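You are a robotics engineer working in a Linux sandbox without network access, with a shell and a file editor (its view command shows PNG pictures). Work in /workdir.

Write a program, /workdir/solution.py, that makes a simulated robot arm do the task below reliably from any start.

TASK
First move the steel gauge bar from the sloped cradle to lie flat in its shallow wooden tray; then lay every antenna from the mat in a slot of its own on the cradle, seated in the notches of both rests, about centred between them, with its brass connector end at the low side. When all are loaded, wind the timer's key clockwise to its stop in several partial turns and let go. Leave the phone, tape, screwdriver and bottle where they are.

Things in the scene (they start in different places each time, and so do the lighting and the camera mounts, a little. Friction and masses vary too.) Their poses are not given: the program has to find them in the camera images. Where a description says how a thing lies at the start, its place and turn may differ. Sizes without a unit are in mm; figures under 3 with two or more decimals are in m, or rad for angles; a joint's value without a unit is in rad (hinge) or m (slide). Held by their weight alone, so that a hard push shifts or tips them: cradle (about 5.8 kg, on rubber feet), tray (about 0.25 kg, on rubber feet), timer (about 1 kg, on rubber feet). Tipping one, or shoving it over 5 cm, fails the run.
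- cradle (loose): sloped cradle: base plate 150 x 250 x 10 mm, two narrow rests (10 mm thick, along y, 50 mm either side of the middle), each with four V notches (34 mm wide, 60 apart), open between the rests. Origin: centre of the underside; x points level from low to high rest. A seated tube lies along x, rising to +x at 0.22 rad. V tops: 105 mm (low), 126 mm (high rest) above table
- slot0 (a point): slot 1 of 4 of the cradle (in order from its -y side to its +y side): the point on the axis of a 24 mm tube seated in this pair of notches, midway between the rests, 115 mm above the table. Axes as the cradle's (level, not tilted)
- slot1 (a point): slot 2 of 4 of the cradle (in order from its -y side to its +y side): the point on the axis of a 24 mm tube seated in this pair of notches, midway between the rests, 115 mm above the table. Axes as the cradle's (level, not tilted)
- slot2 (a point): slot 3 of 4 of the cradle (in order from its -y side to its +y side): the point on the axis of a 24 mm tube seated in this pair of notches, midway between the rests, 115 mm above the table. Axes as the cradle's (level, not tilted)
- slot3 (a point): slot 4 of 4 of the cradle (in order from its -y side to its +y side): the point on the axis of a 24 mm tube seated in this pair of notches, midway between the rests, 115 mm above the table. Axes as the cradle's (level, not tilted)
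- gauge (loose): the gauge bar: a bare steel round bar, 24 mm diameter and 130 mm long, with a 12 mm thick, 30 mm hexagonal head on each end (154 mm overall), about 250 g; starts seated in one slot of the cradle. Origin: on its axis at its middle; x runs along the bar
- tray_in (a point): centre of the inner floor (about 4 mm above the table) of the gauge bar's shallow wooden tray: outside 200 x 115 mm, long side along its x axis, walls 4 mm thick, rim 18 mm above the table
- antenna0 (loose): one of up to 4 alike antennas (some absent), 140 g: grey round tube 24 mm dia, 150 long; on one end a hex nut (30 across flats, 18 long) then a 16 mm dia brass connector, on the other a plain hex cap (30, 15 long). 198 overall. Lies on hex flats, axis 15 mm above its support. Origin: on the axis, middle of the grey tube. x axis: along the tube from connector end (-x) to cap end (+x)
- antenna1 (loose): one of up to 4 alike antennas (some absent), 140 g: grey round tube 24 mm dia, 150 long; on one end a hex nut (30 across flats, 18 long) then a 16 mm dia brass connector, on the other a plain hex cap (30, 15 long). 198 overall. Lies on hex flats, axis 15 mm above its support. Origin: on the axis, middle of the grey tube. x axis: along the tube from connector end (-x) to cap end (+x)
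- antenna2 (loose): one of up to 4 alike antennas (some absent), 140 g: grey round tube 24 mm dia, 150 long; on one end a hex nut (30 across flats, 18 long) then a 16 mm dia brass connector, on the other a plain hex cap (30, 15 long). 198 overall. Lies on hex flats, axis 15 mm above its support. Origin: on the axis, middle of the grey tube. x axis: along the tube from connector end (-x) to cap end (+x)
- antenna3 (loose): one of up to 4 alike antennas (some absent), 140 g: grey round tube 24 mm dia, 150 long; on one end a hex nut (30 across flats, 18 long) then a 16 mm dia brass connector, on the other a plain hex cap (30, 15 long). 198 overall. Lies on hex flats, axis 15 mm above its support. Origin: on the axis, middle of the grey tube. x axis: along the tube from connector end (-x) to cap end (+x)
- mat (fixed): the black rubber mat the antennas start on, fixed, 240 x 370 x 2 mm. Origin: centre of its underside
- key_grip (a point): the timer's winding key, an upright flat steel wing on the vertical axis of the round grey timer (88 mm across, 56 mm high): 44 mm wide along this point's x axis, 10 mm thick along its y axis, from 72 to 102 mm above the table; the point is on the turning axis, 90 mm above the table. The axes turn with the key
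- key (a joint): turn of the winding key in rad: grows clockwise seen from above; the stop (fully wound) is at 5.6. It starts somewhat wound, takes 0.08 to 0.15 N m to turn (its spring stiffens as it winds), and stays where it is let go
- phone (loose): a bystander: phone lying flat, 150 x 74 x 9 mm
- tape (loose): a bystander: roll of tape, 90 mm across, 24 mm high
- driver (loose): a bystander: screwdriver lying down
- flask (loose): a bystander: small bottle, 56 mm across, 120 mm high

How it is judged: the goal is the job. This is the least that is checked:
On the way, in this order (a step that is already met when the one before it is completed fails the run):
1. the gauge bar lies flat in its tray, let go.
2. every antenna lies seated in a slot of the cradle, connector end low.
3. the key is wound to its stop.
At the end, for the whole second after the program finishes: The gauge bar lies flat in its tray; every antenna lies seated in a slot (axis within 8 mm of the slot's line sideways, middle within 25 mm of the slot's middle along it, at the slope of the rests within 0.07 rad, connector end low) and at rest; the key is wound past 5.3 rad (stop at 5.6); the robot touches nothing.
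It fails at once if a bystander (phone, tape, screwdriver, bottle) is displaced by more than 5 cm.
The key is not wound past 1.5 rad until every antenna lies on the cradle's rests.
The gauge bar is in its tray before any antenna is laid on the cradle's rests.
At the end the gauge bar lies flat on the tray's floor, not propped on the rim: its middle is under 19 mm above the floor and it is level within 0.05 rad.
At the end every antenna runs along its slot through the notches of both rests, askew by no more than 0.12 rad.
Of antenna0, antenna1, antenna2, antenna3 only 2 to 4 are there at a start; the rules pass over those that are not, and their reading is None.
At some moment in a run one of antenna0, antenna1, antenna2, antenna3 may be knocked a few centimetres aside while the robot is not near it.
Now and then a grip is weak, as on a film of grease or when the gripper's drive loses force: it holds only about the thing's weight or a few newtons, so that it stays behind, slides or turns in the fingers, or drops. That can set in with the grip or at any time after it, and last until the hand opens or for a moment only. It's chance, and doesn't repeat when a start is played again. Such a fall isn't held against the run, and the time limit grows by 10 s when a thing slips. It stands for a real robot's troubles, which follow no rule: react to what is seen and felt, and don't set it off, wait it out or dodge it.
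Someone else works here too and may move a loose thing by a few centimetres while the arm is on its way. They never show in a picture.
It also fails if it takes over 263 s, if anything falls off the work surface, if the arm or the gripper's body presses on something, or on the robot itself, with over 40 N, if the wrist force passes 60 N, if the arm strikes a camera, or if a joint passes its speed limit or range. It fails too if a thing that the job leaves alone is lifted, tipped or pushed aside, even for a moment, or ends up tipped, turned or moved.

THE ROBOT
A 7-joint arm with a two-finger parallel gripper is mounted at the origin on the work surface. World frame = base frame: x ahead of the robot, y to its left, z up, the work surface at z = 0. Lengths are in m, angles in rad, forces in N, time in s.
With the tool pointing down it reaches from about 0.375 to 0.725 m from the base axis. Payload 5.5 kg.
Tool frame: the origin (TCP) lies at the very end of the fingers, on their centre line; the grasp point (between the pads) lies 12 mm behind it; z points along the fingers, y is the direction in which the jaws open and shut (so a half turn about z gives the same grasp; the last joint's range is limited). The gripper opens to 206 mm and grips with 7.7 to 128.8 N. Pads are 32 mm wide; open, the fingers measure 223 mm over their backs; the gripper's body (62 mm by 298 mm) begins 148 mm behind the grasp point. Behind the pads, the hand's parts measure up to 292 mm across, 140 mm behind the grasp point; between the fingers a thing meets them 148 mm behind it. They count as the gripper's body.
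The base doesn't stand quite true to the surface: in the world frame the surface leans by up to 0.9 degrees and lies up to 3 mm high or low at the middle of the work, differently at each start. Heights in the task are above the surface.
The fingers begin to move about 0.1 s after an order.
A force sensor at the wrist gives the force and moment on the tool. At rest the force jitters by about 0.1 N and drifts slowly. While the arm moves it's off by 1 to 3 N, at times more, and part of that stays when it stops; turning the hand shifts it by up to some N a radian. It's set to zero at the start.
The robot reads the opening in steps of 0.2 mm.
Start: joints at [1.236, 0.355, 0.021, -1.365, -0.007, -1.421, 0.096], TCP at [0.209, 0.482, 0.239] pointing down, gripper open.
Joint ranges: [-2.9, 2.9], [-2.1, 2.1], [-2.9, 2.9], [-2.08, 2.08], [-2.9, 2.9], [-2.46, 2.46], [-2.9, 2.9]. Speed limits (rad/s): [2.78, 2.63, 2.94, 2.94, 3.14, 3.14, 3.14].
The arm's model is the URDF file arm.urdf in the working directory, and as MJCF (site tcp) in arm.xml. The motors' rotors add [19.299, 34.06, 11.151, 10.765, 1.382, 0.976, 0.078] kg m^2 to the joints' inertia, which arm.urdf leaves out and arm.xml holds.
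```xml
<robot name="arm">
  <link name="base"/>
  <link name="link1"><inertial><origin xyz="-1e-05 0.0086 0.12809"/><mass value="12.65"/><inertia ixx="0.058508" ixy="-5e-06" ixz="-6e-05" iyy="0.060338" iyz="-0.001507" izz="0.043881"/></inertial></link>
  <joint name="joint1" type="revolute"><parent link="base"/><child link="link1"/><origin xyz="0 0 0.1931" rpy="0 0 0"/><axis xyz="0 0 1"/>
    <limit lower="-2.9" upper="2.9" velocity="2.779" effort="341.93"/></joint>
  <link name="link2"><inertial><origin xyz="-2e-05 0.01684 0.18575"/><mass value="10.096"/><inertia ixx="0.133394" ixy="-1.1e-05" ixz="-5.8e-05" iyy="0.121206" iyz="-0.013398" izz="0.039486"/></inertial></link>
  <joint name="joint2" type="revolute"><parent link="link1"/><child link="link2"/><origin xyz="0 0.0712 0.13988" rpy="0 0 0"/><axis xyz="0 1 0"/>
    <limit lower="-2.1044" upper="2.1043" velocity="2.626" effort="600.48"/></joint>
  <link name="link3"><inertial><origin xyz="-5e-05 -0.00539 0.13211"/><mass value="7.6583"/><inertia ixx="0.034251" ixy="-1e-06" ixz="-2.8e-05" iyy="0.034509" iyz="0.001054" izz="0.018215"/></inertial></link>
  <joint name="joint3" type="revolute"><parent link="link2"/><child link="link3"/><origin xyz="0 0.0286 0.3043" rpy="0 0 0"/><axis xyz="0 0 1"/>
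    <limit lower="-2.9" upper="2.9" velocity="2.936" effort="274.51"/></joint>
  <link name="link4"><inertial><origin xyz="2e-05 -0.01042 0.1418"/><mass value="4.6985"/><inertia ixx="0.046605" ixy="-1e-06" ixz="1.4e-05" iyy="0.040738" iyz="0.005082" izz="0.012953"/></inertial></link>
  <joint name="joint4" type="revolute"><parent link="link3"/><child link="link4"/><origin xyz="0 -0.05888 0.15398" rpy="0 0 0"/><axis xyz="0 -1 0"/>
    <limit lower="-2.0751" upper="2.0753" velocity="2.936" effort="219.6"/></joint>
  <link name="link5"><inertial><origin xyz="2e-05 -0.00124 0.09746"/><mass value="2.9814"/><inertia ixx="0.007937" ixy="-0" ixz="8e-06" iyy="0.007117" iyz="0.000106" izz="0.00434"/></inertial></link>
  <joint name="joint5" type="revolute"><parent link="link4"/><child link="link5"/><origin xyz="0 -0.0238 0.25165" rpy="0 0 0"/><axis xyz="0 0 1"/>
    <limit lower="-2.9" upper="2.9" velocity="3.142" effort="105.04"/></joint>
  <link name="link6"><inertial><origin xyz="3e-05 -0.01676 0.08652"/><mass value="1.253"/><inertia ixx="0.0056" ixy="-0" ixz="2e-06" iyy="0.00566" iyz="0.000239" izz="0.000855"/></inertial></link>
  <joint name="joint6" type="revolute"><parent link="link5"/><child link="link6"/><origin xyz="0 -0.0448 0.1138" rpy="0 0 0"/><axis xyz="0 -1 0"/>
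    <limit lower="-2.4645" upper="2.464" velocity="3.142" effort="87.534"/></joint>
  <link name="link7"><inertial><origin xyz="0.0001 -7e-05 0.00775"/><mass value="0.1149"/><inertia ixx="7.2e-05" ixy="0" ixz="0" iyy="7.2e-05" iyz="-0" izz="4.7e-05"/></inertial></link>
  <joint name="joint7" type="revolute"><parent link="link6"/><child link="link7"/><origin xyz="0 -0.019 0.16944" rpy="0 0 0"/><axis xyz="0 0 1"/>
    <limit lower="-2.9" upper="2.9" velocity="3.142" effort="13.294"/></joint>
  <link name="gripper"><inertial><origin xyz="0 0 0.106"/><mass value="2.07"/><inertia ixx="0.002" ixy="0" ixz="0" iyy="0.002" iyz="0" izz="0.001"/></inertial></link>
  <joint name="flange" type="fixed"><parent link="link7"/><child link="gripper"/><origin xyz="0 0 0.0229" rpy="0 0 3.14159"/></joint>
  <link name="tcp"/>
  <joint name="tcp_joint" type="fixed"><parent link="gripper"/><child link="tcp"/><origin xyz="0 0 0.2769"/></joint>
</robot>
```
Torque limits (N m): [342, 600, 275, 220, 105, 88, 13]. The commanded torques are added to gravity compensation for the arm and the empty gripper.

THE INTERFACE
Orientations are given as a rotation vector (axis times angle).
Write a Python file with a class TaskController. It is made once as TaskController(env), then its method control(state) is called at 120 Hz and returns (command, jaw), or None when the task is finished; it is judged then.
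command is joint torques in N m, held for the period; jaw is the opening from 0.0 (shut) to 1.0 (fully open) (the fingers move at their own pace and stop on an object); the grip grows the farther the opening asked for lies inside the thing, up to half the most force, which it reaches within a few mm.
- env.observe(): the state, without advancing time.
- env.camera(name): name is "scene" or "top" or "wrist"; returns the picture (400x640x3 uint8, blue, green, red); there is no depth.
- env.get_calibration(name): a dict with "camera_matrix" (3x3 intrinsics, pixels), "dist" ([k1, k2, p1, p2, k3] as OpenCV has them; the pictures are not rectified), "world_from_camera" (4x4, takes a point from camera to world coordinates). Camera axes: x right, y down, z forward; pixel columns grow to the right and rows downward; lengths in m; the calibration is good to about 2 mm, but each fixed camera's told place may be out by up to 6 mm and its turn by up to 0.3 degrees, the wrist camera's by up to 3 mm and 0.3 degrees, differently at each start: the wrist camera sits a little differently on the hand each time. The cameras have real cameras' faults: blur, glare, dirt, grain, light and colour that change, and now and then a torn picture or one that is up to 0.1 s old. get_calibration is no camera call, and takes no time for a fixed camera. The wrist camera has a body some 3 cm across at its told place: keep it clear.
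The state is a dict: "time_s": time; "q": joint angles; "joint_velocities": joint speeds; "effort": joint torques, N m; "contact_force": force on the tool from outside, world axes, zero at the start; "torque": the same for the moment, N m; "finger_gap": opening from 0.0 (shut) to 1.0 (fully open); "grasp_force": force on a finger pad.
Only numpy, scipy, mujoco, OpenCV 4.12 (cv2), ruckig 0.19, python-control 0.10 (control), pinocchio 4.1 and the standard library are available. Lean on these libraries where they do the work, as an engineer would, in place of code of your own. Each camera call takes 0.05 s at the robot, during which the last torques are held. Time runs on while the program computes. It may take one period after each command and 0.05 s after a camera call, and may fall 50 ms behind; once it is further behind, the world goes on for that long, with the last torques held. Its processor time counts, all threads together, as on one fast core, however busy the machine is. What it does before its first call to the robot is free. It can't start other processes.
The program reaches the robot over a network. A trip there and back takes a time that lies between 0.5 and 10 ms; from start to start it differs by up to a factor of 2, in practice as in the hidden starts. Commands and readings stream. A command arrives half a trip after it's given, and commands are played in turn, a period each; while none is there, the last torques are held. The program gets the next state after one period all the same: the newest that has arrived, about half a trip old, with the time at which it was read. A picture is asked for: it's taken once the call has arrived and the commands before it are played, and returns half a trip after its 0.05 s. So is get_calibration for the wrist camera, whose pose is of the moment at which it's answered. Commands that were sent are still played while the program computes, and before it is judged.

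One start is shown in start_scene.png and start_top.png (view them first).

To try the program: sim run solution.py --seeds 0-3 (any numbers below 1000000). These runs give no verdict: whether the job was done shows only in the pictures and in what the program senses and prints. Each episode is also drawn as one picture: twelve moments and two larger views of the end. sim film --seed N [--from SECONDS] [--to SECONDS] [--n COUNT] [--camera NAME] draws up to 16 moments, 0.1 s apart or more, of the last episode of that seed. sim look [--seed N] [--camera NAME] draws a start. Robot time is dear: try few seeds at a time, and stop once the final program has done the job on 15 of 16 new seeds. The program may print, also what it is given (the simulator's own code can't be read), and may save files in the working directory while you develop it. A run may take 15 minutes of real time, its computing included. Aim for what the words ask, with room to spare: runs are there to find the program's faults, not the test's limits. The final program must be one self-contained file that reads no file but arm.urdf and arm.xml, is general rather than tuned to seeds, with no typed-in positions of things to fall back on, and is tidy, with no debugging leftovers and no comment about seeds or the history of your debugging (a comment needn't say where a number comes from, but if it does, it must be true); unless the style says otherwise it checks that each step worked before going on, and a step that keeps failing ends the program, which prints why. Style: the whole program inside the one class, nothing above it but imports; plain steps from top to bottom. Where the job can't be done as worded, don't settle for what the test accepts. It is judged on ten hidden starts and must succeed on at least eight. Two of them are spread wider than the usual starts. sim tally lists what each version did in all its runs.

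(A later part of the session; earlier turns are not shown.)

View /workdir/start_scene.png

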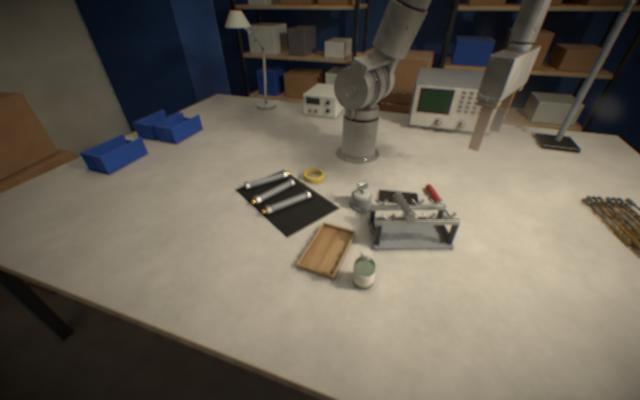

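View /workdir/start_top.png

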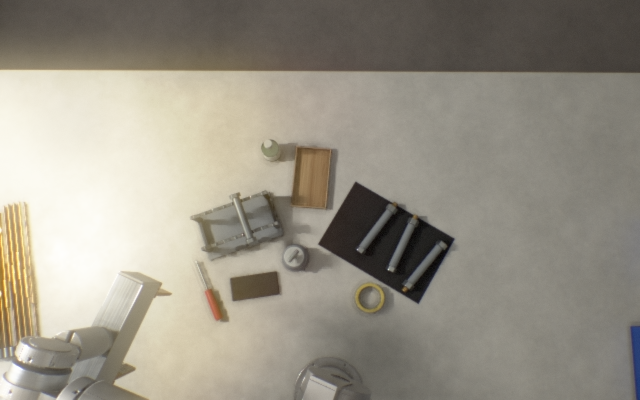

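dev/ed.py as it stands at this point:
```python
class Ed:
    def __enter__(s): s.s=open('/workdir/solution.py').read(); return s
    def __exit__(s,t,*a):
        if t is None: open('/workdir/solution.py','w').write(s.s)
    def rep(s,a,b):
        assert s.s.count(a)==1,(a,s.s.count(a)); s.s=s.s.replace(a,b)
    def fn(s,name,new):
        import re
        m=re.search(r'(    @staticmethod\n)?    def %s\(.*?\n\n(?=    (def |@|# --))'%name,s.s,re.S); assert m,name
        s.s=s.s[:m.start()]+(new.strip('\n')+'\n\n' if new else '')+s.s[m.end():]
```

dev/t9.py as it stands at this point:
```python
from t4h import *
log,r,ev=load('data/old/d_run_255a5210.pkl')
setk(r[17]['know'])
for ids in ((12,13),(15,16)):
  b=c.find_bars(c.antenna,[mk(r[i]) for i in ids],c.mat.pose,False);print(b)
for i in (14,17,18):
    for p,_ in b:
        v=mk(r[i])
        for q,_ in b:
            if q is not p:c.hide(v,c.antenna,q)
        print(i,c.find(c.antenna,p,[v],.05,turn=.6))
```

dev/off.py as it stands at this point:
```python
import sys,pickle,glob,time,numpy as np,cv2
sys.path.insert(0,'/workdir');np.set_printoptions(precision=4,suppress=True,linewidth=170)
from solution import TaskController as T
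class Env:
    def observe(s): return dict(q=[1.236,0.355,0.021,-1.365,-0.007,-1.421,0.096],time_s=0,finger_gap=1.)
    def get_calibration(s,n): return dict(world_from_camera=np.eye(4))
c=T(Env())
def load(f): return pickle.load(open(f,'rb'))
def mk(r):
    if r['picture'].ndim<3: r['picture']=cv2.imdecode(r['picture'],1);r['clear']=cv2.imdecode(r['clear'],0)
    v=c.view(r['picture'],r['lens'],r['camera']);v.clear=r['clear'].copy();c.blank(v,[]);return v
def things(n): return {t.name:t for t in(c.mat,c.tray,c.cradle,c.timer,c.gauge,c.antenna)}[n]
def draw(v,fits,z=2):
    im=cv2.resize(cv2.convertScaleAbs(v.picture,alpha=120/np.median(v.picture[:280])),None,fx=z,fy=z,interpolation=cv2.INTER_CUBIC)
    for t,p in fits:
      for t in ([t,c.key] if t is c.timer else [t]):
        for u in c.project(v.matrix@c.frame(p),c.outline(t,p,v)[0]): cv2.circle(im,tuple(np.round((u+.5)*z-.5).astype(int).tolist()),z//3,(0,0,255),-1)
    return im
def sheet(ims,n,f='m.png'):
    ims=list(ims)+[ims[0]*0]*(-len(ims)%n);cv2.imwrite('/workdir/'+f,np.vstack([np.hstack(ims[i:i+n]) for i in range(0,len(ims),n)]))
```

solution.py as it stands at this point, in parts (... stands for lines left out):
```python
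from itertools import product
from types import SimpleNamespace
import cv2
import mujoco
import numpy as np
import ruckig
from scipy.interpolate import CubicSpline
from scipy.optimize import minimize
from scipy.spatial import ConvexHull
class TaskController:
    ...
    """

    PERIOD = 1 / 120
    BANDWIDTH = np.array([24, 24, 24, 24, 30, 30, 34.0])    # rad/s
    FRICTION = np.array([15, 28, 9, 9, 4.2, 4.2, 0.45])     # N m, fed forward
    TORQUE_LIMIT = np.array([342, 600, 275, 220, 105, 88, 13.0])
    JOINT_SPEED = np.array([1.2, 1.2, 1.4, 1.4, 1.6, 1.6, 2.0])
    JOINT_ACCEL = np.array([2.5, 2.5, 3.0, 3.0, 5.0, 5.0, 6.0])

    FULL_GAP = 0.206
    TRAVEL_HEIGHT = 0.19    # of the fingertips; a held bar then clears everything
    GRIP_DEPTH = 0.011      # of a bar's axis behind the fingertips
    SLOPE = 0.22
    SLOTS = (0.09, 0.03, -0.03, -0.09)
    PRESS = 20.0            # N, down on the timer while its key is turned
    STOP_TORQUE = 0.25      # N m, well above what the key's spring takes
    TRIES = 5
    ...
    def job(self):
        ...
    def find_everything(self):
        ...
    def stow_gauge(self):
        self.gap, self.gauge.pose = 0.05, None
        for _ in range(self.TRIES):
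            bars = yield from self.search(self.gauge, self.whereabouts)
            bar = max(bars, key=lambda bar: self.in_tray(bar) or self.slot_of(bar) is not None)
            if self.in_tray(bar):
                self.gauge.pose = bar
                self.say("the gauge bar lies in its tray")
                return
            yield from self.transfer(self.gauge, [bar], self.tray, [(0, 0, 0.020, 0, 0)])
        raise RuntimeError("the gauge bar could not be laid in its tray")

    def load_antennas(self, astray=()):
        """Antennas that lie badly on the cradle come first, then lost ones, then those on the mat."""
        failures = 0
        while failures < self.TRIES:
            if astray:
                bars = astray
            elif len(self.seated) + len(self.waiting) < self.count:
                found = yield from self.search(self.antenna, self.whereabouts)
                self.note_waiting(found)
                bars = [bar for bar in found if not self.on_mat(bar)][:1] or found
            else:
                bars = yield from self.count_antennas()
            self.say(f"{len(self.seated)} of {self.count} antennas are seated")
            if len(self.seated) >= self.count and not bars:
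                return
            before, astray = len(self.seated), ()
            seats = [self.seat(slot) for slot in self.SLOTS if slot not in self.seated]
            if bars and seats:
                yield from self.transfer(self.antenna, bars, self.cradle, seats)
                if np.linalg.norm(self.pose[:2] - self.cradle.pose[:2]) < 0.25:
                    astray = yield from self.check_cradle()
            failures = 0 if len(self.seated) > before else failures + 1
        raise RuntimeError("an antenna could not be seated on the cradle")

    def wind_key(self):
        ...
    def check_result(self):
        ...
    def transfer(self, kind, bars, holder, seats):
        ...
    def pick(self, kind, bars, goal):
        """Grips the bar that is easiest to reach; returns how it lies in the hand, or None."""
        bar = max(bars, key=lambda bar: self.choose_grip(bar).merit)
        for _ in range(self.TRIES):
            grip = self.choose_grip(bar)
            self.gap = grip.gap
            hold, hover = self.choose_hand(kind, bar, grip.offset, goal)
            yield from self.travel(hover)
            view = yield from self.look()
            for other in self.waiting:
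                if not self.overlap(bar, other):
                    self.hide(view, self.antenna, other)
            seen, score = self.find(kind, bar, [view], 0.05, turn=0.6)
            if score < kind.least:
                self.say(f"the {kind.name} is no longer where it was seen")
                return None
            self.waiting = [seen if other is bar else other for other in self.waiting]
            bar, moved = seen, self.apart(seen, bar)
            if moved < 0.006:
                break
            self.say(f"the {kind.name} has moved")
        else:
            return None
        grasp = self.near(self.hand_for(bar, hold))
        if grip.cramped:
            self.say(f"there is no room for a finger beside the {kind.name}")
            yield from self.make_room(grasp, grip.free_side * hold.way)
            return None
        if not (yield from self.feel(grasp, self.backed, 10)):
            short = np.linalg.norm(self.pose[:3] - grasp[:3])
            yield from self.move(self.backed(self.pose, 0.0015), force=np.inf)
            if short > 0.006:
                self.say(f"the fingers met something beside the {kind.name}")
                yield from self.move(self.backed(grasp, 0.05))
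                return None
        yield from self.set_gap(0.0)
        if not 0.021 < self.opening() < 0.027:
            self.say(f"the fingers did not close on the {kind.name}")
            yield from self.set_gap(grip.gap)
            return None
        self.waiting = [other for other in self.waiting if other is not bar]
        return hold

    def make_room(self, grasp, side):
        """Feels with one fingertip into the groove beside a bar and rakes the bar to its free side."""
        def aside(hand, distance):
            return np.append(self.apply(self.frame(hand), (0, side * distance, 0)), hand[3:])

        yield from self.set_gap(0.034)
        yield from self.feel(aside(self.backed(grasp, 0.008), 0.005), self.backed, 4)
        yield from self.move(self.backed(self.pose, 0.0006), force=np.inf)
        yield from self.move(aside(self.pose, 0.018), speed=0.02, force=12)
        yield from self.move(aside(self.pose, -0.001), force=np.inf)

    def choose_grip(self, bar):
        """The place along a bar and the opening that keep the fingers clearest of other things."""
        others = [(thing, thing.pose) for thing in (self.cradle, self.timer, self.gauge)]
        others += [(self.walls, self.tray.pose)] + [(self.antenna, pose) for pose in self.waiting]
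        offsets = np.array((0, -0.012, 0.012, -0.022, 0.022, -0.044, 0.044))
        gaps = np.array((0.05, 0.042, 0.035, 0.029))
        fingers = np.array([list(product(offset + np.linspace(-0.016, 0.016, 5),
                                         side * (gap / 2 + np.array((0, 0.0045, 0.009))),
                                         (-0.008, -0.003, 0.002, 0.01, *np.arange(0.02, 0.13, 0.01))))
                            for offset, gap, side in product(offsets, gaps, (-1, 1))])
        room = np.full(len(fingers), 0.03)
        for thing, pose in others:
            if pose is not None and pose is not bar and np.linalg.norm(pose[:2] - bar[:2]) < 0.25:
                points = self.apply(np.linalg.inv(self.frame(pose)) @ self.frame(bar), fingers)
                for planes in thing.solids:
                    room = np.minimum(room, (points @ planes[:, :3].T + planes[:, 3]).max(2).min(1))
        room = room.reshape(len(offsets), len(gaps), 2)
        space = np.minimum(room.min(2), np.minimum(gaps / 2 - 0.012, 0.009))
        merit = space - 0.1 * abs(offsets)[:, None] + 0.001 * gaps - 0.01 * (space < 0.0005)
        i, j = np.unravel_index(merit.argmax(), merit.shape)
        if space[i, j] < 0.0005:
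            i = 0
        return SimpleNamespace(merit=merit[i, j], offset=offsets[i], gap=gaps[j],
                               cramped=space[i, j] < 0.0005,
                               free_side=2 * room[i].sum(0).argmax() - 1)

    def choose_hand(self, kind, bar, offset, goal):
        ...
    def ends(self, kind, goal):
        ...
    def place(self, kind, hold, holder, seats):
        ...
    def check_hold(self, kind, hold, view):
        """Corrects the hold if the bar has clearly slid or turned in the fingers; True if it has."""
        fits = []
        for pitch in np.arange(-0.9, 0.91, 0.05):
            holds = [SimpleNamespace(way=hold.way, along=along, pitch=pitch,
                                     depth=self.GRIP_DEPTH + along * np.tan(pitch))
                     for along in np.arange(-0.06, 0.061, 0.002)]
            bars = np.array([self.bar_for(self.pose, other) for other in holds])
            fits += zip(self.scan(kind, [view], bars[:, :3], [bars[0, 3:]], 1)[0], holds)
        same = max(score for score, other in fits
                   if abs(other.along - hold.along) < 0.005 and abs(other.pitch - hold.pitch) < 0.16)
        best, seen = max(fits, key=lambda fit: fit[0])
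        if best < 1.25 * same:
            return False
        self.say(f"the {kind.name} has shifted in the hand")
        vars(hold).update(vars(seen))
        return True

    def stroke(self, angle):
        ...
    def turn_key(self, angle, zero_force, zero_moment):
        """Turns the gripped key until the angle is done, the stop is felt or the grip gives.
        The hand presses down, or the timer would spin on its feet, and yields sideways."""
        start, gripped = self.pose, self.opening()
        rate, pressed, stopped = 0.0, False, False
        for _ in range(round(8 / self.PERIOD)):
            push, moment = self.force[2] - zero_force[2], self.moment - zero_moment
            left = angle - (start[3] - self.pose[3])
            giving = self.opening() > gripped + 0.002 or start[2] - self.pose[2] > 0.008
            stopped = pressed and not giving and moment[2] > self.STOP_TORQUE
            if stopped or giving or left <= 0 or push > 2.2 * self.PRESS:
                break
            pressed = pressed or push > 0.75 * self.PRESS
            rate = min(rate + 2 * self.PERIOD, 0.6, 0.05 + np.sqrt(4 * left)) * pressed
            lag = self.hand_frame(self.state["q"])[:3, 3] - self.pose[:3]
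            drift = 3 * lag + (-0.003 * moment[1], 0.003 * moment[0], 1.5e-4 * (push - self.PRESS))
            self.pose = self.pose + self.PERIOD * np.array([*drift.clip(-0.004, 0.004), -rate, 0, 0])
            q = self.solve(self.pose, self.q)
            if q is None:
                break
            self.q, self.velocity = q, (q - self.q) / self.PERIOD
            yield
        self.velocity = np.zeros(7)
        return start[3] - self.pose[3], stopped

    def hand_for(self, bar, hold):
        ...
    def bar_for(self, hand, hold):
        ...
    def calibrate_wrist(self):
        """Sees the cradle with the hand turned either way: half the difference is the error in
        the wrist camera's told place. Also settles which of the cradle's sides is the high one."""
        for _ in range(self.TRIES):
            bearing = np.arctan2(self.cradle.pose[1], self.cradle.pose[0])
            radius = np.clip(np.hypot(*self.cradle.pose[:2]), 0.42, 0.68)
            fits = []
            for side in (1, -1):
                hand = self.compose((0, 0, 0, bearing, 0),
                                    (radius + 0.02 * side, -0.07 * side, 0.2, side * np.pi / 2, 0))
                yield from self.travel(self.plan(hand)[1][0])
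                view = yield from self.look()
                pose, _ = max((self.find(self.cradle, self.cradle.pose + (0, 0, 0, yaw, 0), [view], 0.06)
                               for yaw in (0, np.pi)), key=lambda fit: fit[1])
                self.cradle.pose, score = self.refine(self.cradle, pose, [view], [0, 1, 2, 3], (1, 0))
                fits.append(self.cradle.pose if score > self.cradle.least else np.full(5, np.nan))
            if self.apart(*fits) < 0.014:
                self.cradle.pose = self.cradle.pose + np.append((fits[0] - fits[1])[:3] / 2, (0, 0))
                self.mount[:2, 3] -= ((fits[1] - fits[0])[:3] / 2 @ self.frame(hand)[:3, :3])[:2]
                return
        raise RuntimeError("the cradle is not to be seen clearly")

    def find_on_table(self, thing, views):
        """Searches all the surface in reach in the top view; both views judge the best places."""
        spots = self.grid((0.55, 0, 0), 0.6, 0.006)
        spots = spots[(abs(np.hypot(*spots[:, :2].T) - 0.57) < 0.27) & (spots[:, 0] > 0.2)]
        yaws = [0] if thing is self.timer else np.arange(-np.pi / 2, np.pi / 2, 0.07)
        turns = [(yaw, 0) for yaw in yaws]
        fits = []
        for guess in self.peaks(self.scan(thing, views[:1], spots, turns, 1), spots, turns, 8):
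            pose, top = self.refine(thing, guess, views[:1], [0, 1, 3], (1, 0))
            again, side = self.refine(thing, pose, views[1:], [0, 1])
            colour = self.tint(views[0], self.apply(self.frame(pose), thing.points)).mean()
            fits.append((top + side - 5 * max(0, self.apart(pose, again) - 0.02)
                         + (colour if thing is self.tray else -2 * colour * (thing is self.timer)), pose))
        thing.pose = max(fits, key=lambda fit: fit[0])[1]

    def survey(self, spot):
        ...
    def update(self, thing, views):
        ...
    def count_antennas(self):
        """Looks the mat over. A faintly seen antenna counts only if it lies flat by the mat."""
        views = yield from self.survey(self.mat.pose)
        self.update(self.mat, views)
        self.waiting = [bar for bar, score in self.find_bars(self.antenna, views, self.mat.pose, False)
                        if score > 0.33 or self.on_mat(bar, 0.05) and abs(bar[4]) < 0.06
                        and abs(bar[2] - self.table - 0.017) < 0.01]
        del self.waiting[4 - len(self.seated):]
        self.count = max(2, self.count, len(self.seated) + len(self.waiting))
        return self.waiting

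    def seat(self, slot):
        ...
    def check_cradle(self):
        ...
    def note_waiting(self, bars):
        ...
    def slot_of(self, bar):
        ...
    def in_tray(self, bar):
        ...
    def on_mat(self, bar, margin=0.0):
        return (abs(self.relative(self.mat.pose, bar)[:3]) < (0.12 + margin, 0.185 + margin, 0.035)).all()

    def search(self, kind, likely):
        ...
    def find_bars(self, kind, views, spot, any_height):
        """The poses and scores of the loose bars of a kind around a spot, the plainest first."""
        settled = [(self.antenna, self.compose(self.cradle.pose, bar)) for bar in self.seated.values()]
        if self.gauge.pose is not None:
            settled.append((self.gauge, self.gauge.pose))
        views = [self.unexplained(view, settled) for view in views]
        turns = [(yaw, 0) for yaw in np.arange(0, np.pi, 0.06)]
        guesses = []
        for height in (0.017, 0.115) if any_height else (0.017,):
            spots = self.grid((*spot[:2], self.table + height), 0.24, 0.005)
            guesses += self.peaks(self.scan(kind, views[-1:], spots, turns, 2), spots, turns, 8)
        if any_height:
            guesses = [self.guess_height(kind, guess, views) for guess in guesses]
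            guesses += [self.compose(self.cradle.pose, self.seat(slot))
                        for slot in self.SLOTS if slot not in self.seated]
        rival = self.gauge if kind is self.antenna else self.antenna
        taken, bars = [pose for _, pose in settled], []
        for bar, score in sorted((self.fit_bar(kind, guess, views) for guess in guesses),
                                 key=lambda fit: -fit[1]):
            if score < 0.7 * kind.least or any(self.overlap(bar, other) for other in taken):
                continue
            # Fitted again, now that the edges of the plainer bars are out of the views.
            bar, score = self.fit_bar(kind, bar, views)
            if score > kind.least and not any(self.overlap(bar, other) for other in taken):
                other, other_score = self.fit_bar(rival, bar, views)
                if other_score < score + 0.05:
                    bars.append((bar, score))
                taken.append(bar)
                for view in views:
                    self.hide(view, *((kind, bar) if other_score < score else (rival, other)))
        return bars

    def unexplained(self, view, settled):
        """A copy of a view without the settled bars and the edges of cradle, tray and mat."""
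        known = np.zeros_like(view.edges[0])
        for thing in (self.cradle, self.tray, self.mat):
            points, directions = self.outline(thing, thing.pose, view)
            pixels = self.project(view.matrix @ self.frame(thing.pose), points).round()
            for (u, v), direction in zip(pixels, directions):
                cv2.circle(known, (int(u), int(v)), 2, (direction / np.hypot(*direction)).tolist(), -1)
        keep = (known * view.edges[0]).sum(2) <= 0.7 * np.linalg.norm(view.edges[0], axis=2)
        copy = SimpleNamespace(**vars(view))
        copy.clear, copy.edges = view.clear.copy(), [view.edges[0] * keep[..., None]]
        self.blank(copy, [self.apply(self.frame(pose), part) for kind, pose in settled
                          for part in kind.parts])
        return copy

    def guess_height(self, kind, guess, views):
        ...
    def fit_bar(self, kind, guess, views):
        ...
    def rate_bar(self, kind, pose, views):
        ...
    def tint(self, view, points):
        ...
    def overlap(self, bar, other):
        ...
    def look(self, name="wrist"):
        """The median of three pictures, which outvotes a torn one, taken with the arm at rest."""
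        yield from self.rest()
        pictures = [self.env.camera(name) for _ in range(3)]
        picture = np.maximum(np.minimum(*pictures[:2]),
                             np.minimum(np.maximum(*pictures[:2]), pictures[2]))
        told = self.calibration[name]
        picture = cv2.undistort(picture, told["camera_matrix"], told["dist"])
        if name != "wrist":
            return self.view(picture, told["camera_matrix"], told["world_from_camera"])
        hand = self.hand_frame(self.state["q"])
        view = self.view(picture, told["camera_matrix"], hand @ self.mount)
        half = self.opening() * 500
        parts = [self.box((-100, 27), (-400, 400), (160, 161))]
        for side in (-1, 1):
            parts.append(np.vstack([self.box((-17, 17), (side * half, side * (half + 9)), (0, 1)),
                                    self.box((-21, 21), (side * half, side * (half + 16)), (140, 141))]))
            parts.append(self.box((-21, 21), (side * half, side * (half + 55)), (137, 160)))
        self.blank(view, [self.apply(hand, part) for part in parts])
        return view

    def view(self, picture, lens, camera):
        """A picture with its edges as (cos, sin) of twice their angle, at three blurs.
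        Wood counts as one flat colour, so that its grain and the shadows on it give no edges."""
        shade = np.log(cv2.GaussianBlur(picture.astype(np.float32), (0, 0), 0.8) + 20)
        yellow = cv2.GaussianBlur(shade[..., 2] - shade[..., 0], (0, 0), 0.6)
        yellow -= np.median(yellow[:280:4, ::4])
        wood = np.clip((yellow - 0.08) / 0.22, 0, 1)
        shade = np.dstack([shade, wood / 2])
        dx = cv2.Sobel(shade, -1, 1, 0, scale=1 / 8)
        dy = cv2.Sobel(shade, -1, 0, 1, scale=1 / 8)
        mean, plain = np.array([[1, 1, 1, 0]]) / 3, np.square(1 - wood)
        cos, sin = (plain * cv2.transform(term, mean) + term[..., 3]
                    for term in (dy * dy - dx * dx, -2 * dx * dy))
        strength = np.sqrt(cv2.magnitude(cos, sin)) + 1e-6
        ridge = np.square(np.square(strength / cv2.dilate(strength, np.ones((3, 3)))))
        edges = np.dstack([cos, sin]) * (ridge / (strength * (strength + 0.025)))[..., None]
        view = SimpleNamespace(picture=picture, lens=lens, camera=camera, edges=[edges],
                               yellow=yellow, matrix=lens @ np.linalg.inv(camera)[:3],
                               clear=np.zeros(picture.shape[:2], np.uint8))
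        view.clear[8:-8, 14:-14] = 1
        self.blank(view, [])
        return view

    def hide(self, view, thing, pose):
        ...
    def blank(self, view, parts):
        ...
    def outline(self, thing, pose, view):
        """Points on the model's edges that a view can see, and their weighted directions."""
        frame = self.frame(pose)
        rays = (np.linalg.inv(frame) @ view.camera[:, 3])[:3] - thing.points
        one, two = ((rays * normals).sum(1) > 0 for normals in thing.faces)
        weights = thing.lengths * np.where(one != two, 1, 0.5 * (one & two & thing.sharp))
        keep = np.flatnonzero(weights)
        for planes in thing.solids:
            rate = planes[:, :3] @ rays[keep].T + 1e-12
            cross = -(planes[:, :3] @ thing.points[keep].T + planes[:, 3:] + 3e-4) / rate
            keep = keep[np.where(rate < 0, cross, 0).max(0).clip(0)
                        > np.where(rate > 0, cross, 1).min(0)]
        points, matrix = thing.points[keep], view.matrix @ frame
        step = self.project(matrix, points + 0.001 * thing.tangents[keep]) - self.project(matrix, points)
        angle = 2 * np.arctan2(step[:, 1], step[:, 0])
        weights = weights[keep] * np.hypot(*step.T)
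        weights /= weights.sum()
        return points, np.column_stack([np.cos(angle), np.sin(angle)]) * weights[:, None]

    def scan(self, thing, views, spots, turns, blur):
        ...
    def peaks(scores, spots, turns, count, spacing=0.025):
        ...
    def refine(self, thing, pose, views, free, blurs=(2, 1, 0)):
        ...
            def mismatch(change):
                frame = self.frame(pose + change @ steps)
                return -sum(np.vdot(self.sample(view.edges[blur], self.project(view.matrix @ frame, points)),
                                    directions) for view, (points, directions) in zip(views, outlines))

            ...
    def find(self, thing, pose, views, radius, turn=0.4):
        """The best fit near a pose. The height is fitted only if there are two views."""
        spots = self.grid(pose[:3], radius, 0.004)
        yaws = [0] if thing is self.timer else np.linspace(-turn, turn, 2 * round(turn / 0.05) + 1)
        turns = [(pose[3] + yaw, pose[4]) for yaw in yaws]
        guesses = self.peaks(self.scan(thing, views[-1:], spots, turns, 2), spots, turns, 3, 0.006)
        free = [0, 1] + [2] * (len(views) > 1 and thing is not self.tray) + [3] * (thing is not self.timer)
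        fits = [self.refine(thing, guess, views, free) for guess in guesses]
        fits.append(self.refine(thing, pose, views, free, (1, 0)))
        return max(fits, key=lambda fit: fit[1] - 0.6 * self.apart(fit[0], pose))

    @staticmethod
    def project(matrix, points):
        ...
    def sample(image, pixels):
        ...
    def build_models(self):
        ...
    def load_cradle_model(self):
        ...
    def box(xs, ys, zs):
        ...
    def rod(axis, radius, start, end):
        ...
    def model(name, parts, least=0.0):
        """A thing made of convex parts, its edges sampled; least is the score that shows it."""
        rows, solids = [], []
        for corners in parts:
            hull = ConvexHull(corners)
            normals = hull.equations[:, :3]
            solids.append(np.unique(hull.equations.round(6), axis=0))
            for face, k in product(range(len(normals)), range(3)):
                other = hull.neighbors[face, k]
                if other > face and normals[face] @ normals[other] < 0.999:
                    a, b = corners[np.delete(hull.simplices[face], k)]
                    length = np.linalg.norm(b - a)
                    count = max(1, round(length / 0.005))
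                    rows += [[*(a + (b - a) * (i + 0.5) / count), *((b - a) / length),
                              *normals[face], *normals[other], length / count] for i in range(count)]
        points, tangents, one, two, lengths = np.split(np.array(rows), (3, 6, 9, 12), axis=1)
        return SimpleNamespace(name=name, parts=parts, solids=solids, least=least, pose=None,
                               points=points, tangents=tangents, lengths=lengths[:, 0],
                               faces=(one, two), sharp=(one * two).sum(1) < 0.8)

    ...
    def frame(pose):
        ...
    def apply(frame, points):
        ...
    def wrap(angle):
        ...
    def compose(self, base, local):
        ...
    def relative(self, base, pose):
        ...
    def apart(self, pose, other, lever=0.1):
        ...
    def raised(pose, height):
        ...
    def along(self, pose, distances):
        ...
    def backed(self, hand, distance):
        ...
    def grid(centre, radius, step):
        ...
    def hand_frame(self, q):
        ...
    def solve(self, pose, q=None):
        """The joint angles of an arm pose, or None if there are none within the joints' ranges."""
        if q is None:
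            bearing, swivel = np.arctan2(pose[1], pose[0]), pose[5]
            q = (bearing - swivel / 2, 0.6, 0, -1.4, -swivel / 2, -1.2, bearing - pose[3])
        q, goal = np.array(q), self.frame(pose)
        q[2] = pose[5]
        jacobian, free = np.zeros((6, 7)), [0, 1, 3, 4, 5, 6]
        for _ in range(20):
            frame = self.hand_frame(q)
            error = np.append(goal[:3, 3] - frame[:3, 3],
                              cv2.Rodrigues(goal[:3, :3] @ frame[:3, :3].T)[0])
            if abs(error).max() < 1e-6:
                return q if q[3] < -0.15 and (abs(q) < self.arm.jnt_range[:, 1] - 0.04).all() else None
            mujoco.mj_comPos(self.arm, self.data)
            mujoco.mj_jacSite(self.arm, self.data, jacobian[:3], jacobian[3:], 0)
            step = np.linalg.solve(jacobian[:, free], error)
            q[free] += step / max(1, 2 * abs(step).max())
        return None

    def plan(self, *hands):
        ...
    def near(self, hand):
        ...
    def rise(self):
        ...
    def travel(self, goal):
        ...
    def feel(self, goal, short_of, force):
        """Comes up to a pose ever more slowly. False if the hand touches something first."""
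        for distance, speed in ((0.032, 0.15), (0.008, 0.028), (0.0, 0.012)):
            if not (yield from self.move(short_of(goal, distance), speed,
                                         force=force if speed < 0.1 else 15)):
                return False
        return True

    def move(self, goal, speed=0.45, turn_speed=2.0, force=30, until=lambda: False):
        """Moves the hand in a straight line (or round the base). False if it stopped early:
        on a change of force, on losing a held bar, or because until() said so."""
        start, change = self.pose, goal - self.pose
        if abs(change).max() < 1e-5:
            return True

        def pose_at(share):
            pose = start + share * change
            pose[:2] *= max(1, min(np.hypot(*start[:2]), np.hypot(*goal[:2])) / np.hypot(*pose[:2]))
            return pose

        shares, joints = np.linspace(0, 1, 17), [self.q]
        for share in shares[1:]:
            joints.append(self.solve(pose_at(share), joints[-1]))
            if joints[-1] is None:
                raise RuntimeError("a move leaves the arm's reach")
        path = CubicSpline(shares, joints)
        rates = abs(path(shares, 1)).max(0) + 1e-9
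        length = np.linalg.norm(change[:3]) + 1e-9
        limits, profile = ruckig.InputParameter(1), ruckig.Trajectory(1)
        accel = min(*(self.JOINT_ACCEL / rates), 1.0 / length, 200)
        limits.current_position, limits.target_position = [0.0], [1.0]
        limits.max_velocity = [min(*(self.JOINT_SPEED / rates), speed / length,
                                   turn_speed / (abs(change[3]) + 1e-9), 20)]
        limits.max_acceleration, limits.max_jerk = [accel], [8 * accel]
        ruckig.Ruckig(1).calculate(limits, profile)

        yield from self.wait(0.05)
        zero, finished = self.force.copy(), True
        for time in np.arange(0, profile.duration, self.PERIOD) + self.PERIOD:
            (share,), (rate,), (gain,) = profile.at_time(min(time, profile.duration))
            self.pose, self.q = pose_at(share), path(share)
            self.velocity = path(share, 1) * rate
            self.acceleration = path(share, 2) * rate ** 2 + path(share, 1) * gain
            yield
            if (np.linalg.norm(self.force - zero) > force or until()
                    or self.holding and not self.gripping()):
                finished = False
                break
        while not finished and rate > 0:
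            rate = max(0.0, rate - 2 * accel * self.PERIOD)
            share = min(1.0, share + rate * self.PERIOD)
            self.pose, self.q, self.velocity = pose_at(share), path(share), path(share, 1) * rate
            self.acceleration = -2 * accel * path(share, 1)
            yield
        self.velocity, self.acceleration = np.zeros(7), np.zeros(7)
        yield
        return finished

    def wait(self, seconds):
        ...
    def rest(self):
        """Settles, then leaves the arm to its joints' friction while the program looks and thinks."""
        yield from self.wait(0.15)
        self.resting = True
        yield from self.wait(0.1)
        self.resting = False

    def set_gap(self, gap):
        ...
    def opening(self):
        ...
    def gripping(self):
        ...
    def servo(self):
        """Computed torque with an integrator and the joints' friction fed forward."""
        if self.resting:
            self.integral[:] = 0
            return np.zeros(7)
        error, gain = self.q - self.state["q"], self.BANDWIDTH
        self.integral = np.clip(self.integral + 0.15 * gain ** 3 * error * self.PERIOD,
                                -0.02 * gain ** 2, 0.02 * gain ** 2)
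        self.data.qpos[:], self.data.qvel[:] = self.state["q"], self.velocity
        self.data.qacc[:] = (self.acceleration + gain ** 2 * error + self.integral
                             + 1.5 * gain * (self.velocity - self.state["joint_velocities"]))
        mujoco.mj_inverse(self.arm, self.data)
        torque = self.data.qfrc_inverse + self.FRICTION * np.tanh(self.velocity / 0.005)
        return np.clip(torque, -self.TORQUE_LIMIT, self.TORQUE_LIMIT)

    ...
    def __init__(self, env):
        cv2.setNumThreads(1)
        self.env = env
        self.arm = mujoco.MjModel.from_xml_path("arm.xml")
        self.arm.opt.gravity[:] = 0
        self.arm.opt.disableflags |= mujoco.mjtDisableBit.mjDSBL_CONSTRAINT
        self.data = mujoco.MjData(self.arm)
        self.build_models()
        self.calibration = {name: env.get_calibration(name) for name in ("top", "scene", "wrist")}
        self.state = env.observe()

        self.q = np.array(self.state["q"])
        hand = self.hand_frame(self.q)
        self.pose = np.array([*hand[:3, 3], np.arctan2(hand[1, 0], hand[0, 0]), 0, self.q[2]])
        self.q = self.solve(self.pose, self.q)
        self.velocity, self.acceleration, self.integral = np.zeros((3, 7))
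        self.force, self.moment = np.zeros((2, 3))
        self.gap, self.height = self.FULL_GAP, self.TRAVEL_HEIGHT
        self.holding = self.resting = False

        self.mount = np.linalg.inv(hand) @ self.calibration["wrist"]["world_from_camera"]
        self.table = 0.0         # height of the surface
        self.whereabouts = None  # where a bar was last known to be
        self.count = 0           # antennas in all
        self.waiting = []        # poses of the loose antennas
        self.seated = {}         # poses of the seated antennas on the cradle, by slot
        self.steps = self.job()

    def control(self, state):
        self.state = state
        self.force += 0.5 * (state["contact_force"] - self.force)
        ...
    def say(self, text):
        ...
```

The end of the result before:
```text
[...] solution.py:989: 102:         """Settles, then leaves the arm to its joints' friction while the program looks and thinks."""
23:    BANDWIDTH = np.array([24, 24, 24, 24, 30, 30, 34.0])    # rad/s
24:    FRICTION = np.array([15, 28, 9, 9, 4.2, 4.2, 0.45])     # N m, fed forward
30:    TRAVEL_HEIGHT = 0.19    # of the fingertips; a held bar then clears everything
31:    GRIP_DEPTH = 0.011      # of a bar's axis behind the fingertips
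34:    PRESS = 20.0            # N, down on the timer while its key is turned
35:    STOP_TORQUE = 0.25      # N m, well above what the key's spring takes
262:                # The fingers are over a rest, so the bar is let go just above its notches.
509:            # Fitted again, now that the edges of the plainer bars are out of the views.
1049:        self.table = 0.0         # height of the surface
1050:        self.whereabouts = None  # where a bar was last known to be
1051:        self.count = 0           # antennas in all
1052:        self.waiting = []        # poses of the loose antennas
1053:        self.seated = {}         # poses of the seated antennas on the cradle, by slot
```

```bash
cd /workdir/dev; python - <<'E'
from ed import Ed
with Ed() as e:
    e.rep('"""Antennas that lie badly on the cradle come first, then lost ones, then those on the mat."""','"""Antennas lying badly on the cradle come first, then lost ones, then those on the mat."""')
    e.rep('"""Feels with one fingertip into the groove beside a bar and rakes the bar to its free side."""','"""Feels into the groove beside a bar with a fingertip and rakes it to its free side."""')
    e.rep('''        fingers = np.array([list(product(offset + np.linspace(-0.016, 0.016, 5),
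                                         side * (gap / 2 + np.array((0, 0.0045, 0.009))),
                                         (-0.008, -0.003, 0.002, 0.01, *np.arange(0.02, 0.13, 0.01))))
''','''        heights = (-0.008, -0.003, 0.002, 0.01, *np.arange(0.02, 0.13, 0.01))
        fingers = np.array([list(product(offset + np.linspace(-0.016, 0.016, 5),
                                         side * (gap / 2 + np.array((0, 0.0045, 0.009))), heights))
''')
    e.rep('"""Corrects the hold if the bar has clearly slid or turned in the fingers; True if it has."""','"""Corrects the hold if the bar has clearly slid or turned in the fingers; True if so."""')
    e.rep('''        same = max(score for score, other in fits
                   if abs(other.along - hold.along) < 0.005 and abs(other.pitch - hold.pitch) < 0.16)
''','''        same = max(score for score, other in fits if abs(other.along - hold.along) < 0.005
                   and abs(other.pitch - hold.pitch) < 0.16)
''')
    e.rep('''            self.pose = self.pose + self.PERIOD * np.array([*drift.clip(-0.004, 0.004), -rate, 0, 0])
''','''            self.pose = self.pose + self.PERIOD * np.append(drift.clip(-0.004, 0.004), (-rate, 0, 0))
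'''.replace("self.pose = self.pose + self.PERIOD * np.append(drift.clip(-0.004, 0.004), (-rate, 0, 0))","twist = np.append(drift.clip(-0.004, 0.004), (-rate, 0, 0))\n            self.pose = self.pose + self.PERIOD * twist"))
    e.rep('''                pose, _ = max((self.find(self.cradle, self.cradle.pose + (0, 0, 0, yaw, 0), [view], 0.06)
                               for yaw in (0, np.pi)), key=lambda fit: fit[1])
                self.cradle.pose, score = self.refine(self.cradle, pose, [view], [0, 1, 2, 3], (1, 0))
                fits.append(self.cradle.pose if score > self.cradle.least else np.full(5, np.nan))
''','''                pose, _ = max((self.find(cradle, cradle.pose + (0, 0, 0, yaw, 0), [view], 0.06)
                               for yaw in (0, np.pi)), key=lambda fit: fit[1])
                cradle.pose, score = self.refine(cradle, pose, [view], [0, 1, 2, 3], (1, 0))
                fits.append(cradle.pose if score > cradle.least else np.full(5, np.nan))
''')
    e.rep('''        for _ in range(self.TRIES):
            bearing = np.arctan2(self.cradle.pose[1], self.cradle.pose[0])
            radius = np.clip(np.hypot(*self.cradle.pose[:2]), 0.42, 0.68)
''','''        cradle = self.cradle
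        for _ in range(self.TRIES):
            bearing = np.arctan2(cradle.pose[1], cradle.pose[0])
            radius = np.clip(np.hypot(*cradle.pose[:2]), 0.42, 0.68)
''')
    e.rep('''                self.cradle.pose = self.cradle.pose + np.append((fits[0] - fits[1])[:3] / 2, (0, 0))
                self.mount[:2, 3] -= ((fits[1] - fits[0])[:3] / 2 @ self.frame(hand)[:3, :3])[:2]
''','''                error = (fits[1] - fits[0])[:3] / 2
                cradle.pose = cradle.pose - np.append(error, (0, 0))
                self.mount[:2, 3] -= (error @ self.frame(hand)[:3, :3])[:2]
''')
    e.rep('''            fits.append((top + side - 5 * max(0, self.apart(pose, again) - 0.02)
                         + (colour if thing is self.tray else -2 * colour * (thing is self.timer)), pose))
''','''            bonus = colour * {"tray": 1, "timer": -2}.get(thing.name, 0)
            fits.append((top + side + bonus - 5 * max(0, self.apart(pose, again) - 0.02), pose))
''')
    e.rep('''        self.waiting = [bar for bar, score in self.find_bars(self.antenna, views, self.mat.pose, False)
                        if score > 0.33 or self.on_mat(bar, 0.05) and abs(bar[4]) < 0.06
                        and abs(bar[2] - self.table - 0.017) < 0.01]
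        del self.waiting[4 - len(self.seated):]
''','''        self.waiting = []
        for bar, score in self.find_bars(self.antenna, views, self.mat.pose, False):
            flat = abs(bar[4]) < 0.06 and abs(bar[2] - self.table - 0.017) < 0.01
            if score > 0.33 or (flat and self.on_mat(bar, 0.05)):
                self.waiting.append(bar)
        del self.waiting[len(self.SLOTS) - len(self.seated):]
''')
    e.rep('''        return (abs(self.relative(self.mat.pose, bar)[:3]) < (0.12 + margin, 0.185 + margin, 0.035)).all()
''','''        x, y, z = abs(self.relative(self.mat.pose, bar)[:3])
        return x < 0.12 + margin and y < 0.185 + margin and z < 0.035
''')
    e.rep('''        settled = [(self.antenna, self.compose(self.cradle.pose, bar)) for bar in self.seated.values()]
''','''        settled = [(self.antenna, self.compose(self.cradle.pose, bar))
                   for bar in self.seated.values()]
''')
    e.rep('''                cv2.circle(known, (int(u), int(v)), 2, (direction / np.hypot(*direction)).tolist(), -1)
''','''                unit = direction / np.hypot(*direction)
                cv2.circle(known, (int(u), int(v)), 2, unit.tolist(), -1)
''')
    e.rep('''            parts.append(np.vstack([self.box((-17, 17), (side * half, side * (half + 9)), (0, 1)),
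                                    self.box((-21, 21), (side * half, side * (half + 16)), (140, 141))]))
            parts.append(self.box((-21, 21), (side * half, side * (half + 55)), (137, 160)))
''','''            tip = self.box((-17, 17), (side * half, side * (half + 9)), (0, 1))
            root = self.box((-21, 21), (side * half, side * (half + 16)), (140, 141))
            slide = self.box((-21, 21), (side * half, side * (half + 55)), (137, 160))
            parts += [np.vstack([tip, root]), slide]
''')
    e.rep('''        step = self.project(matrix, points + 0.001 * thing.tangents[keep]) - self.project(matrix, points)
''','''        ahead = points + 0.001 * thing.tangents[keep]
        step = self.project(matrix, ahead) - self.project(matrix, points)
''')
    e.rep('''                frame = self.frame(pose + change @ steps)
                return -sum(np.vdot(self.sample(view.edges[blur], self.project(view.matrix @ frame, points)),
                                    directions) for view, (points, directions) in zip(views, outlines))
''','''                frame, total = self.frame(pose + change @ steps), 0.0
                for view, (points, directions) in zip(views, outlines):
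                    pixels = self.project(view.matrix @ frame, points)
                    total -= np.vdot(self.sample(view.edges[blur], pixels), directions)
                return total
''')
    e.rep('''        free = [0, 1] + [2] * (len(views) > 1 and thing is not self.tray) + [3] * (thing is not self.timer)
''','''        free = [0, 1]
        if len(views) > 1 and thing is not self.tray:
            free.append(2)
        if thing is not self.timer:
            free.append(3)
''')
    e.rep('"""The best fit near a pose. The height is fitted only if there are two views."""','"""The best fit near a pose. A single view, or the tray, keeps its height."""')
    e.rep('''                              *normals[face], *normals[other], length / count] for i in range(count)]
''','''                              *normals[face], *normals[other], length / count]
                             for i in range(count)]
''')
    e.rep('''                return q if q[3] < -0.15 and (abs(q) < self.arm.jnt_range[:, 1] - 0.04).all() else None
''','''                in_range = (abs(q) < self.arm.jnt_range[:, 1] - 0.04).all()
                return q if in_range and q[3] < -0.15 else None
''')
    e.rep('"""Settles, then leaves the arm to its joints\' friction while the program looks and thinks."""','"""Settles, then leaves the arm to its joints\' friction while the program looks."""')
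    e.rep('''    def move(self, goal, speed=0.45, turn_speed=2.0, force=30, until=lambda: False):
        """Moves the hand in a straight line (or round the base). False if it stopped early:
        on a change of force, on losing a held bar, or because until() said so."""''','''    def move(self, goal, speed=0.45, force=30):
        """Moves the hand in a straight line (or round the base). False if it stopped early,
        on a change of force or on losing a held bar."""''')
    e.rep("turn_speed / (abs","self.TURN_SPEED / (abs")
    e.rep('''            if (np.linalg.norm(self.force - zero) > force or until()
                    or self.holding and not self.gripping()):
''','''            if np.linalg.norm(self.force - zero) > force or (self.holding and not self.gripping()):
''')
    e.rep('''5.0, 5.0, 6.0])
''','''5.0, 5.0, 6.0])
    TURN_SPEED = 2.0        # rad/s, of the hand about the vertical
''')
    e.rep("self.FRICTION * np.tanh","self.FRICTION * np.tanh")
E
cd ..; grep -nE "until|turn_speed" solution.py; awk 'length>100{print FNR": "length}' solution.py; python -c "import ast;ast.parse(open('solution.py').read())"; python dev/t9.py | head -3; python - <<'E'
import re
s=open('/workdir/solution.py').read()
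for n in re.findall(r'def (\w+)',s):
    if len(re.findall(r'\b'+n+r'\b',s))<2: print('unused',n)
for n in set(re.findall(r'self\.(\w+)',s)):
    if len(re.findall(r'\b'+n+r'\b',s))<2: print('once',n)
print(re.findall(r'.*\.picture.*|.*\.lens.*',s))
E
```

```text
96:        """Winds in strokes until two grips in a row have met the stop."""
239:        """Carries the held bar over a seat and lowers it until it rests there. After an early
324:        """Turns the gripped key until the angle is done, the stop is felt or the grip gives.
545:        """Slides and tilts a bar seen in the last view along its rays until both views agree."""
1014:        """Opens or shuts the fingers and waits until they stand still."""
[(array([ 0.5553, -0.3735,  0.0199,  6.1835, -0.0157]), np.float64(0.4726161348850436)), (array([ 0.5376, -0.4056,  0.0196,  6.2033,  0.0169]), np.float64(0.43664045455384726))]
[(array([ 0.5558, -0.3738,  0.0195,  6.1861, -0.0145]), np.float64(0.4818999282802735)), (array([ 0.5379, -0.4058,  0.0197,  6.2013, -0.0001]), np.float64(0.4337001692522375))]
14 (array([ 0.5564, -0.3742,  0.0195,  6.1908, -0.0145]), np.float64(0.49824687988726046))
unused __init__
[]
```

```bash
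cd /workdir/dev; python - <<'E'
from ed import Ed
with Ed() as e:
    e.rep('''        view = SimpleNamespace(picture=picture, lens=lens, camera=camera, edges=[edges],
                               yellow=yellow, matrix=lens @ np.linalg.inv(camera)[:3],
                               clear=np.zeros(picture.shape[:2], np.uint8))
''','''        view = SimpleNamespace(camera=camera, matrix=lens @ np.linalg.inv(camera)[:3],
                               edges=[edges], yellow=yellow, clear=np.zeros(yellow.shape, np.uint8))
''')
    e.rep('"""A picture with its edges as','"""A picture\'s edges as')
s=open('wrap.py').read()
s=s.replace("    def dbg(s","    def view(s,p,l,c):\n        v=super().view(p,l,c);v.picture,v.lens=p,l;return v\n    def dbg(s",1);open('wrap.py','w').write(s)
s=open('off.py').read()
s=s.replace("r['camera']);v.clear","r['camera']);v.picture=r['picture'];v.clear");open('off.py','w').write(s)
E
cd ..; awk 'length>100' solution.py; cp solution.py dev/sol_v_e.py; sim run solution.py --seeds 100-107
```

```text
seed 100: ran (137.3 s, 15.56 s of it while the program computed)
  peaks (forces smoothed over 0.04 s; joint_speed as a share of its limit): {'wrist_N': 30.31, 'joint_speed': 0.64}; upsets: ['antenna3 knocked at 7.6 s']
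  printed:
      31.1 s  the gauge bar lies in its tray
      35.7 s  0 of 2 antennas are seated
      64.8 s  1 of 2 antennas are seated
      88.4 s  2 of 2 antennas are seated
     103.5 s  the key has turned 1.90 rad
     112.5 s  the key has turned 3.80 rad
     122.2 s  the key has turned 5.12 rad, to its stop
     127.7 s  the key has turned 5.13 rad, to its stop
     131.1 s  the gauge bar lies in its tray
     135.4 s  done
seed 101: ran (147.36 s, 12.22 s of it while the program computed)
  peaks (forces smoothed over 0.04 s; joint_speed as a share of its limit): {'wrist_N': 27.21, 'joint_speed': 0.64}; upsets: ['antenna1 knocked at 28.5 s']
  printed:
      29.0 s  the gauge bar lies in its tray
      33.2 s  0 of 3 antennas are seated
      56.1 s  1 of 3 antennas are seated
      76.1 s  2 of 3 antennas are seated
      98.1 s  3 of 3 antennas are seated
     112.9 s  the key has turned 1.90 rad
     121.7 s  the key has turned 3.80 rad
     131.7 s  the key has turned 5.39 rad, to its stop
     137.5 s  the key has turned 5.42 rad, to its stop
     140.9 s  the gauge bar lies in its tray
     145.4 s  done
seed 102: ran (154.62 s, 13.82 s of it while the program computed)
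  peaks (forces smoothed over 0.04 s; joint_speed as a share of its limit): {'wrist_N': 39.21, 'joint_speed': 0.64}; upsets: ['antenna2 knocked at 10.1 s', 'tray was moved 26 mm at 19.7 s']
  printed:
      31.9 s  the gauge bar lies in its tray
      36.3 s  0 of 2 antennas are seated
      43.0 s  the antenna slipped out of the hand
      47.2 s  0 of 2 antennas are seated
      68.6 s  1 of 2 antennas are seated
      71.9 s  the antenna has moved
      74.6 s  the antenna has moved
      77.4 s  the antenna has moved
      80.1 s  the antenna has moved
      81.1 s  the antenna has moved
      84.7 s  1 of 2 antennas are seated
     104.9 s  2 of 2 antennas are seated
     118.8 s  the key has turned 1.90 rad
     129.5 s  the key has turned 3.80 rad
     139.4 s  the key has turned 5.34 rad, to its stop
     145.0 s  the key has turned 5.40 rad, to its stop
     148.4 s  the gauge bar lies in its tray
     152.8 s  done
seed 103: ran (143.67 s, 16.77 s of it while the program computed)
  peaks (forces smoothed over 0.04 s; joint_speed as a share of its limit): {'wrist_N': 32.35, 'joint_speed': 0.64}; upsets: ['tray was moved 18 mm at 20.5 s', 'antenna3 knocked at 21.9 s']
  printed:
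      32.4 s  the gauge bar lies in its tray
      36.9 s  0 of 2 antennas are seated
      70.6 s  1 of 2 antennas are seated
      75.3 s  the antenna has moved
      93.3 s  2 of 2 antennas are seated
     107.5 s  the key has turned 1.90 rad
     118.1 s  the key has turned 3.80 rad
     126.2 s  the key has turned 5.37 rad, to its stop
     133.4 s  the key has turned 5.40 rad, to its stop
     137.0 s  the gauge bar lies in its tray
     141.8 s  done
seed 104: ran (131.2 s, 10.92 s of it while the program computed)
  peaks (forces smoothed over 0.04 s; joint_speed as a share of its limit): {'wrist_N': 28.88, 'joint_speed': 0.64}; upsets: ['antenna1 knocked at 27.2 s']
  printed:
      30.8 s  the gauge bar lies in its tray
      35.2 s  0 of 2 antennas are seated
      56.1 s  1 of 2 antennas are seated
      82.5 s  2 of 2 antennas are seated
      97.6 s  the key has turned 1.90 rad
     106.3 s  the key has turned 3.80 rad
     116.2 s  the key has turned 5.49 rad, to its stop
     121.8 s  the key has turned 5.50 rad, to its stop
     125.2 s  the gauge bar lies in its tray
     129.3 s  done
seed 105: ran (183.62 s, 15.8 s of it while the program computed)
  peaks (forces smoothed over 0.04 s; joint_speed as a share of its limit): {'wrist_N': 35.12, 'joint_speed': 0.64}; upsets: ['tray was moved 29 mm at 21.0 s', 'antenna1 knocked at 27.3 s']
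  printed:
      33.5 s  the gauge bar lies in its tray
      38.1 s  0 of 4 antennas are seated
      58.6 s  1 of 4 antennas are seated
      65.1 s  the antenna slipped out of the hand
      69.3 s  1 of 4 antennas are seated
      91.8 s  2 of 4 antennas are seated
     112.8 s  3 of 4 antennas are seated
     134.7 s  4 of 4 antennas are seated
     149.3 s  the key has turned 1.90 rad
     158.2 s  the key has turned 3.80 rad
     168.0 s  the key has turned 5.20 rad, to its stop
     173.6 s  the key has turned 5.20 rad, to its stop
     177.0 s  the gauge bar lies in its tray
     181.7 s  done
seed 106: ran (148.33 s, 11.6 s of it while the program computed)
  peaks (forces smoothed over 0.04 s; joint_speed as a share of its limit): {'wrist_N': 34.16, 'joint_speed': 0.64}; upsets: ['antenna0 knocked at 42.2 s']
  printed:
      29.6 s  the gauge bar lies in its tray
      33.6 s  0 of 3 antennas are seated
      54.1 s  1 of 3 antennas are seated
      76.2 s  2 of 3 antennas are seated
      97.4 s  3 of 3 antennas are seated
     111.8 s  the key has turned 1.90 rad
     122.6 s  the key has turned 3.80 rad
     132.8 s  the key has turned 5.36 rad, to its stop
     138.8 s  the key has turned 5.38 rad, to its stop
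     142.0 s  the gauge bar lies in its tray
     146.5 s  done
seed 107: ran (124.67 s, 10.52 s of it while the program computed)
  peaks (forces smoothed over 0.04 s; joint_speed as a share of its limit): {'wrist_N': 28.53, 'joint_speed': 0.64}; upsets: ['antenna0 knocked at 48.0 s']
  printed:
      29.2 s  the gauge bar lies in its tray
      33.6 s  0 of 2 antennas are seated
      55.7 s  1 of 2 antennas are seated
      75.7 s  2 of 2 antennas are seated
      89.6 s  the key has turned 1.90 rad
      99.9 s  the key has turned 3.80 rad
     109.6 s  the key has turned 5.26 rad, to its stop
     115.2 s  the key has turned 5.33 rad, to its stop
     118.5 s  the gauge bar lies in its tray
     122.8 s  done
seed 100 drawn, picture: /workdir/pics/film_75_100.png
seed 101 drawn, picture: /workdir/pics/film_75_101.png
seed 102 drawn, picture: /workdir/pics/film_75_102.png
seed 103 drawn, picture: /workdir/pics/film_75_103.png
seed 104 drawn, picture: /workdir/pics/film_75_104.png
seed 105 drawn, picture: /workdir/pics/film_75_105.png
seed 106 drawn, picture: /workdir/pics/film_75_106.png
seed 107 drawn, picture: /workdir/pics/film_75_107.png
8 run
```

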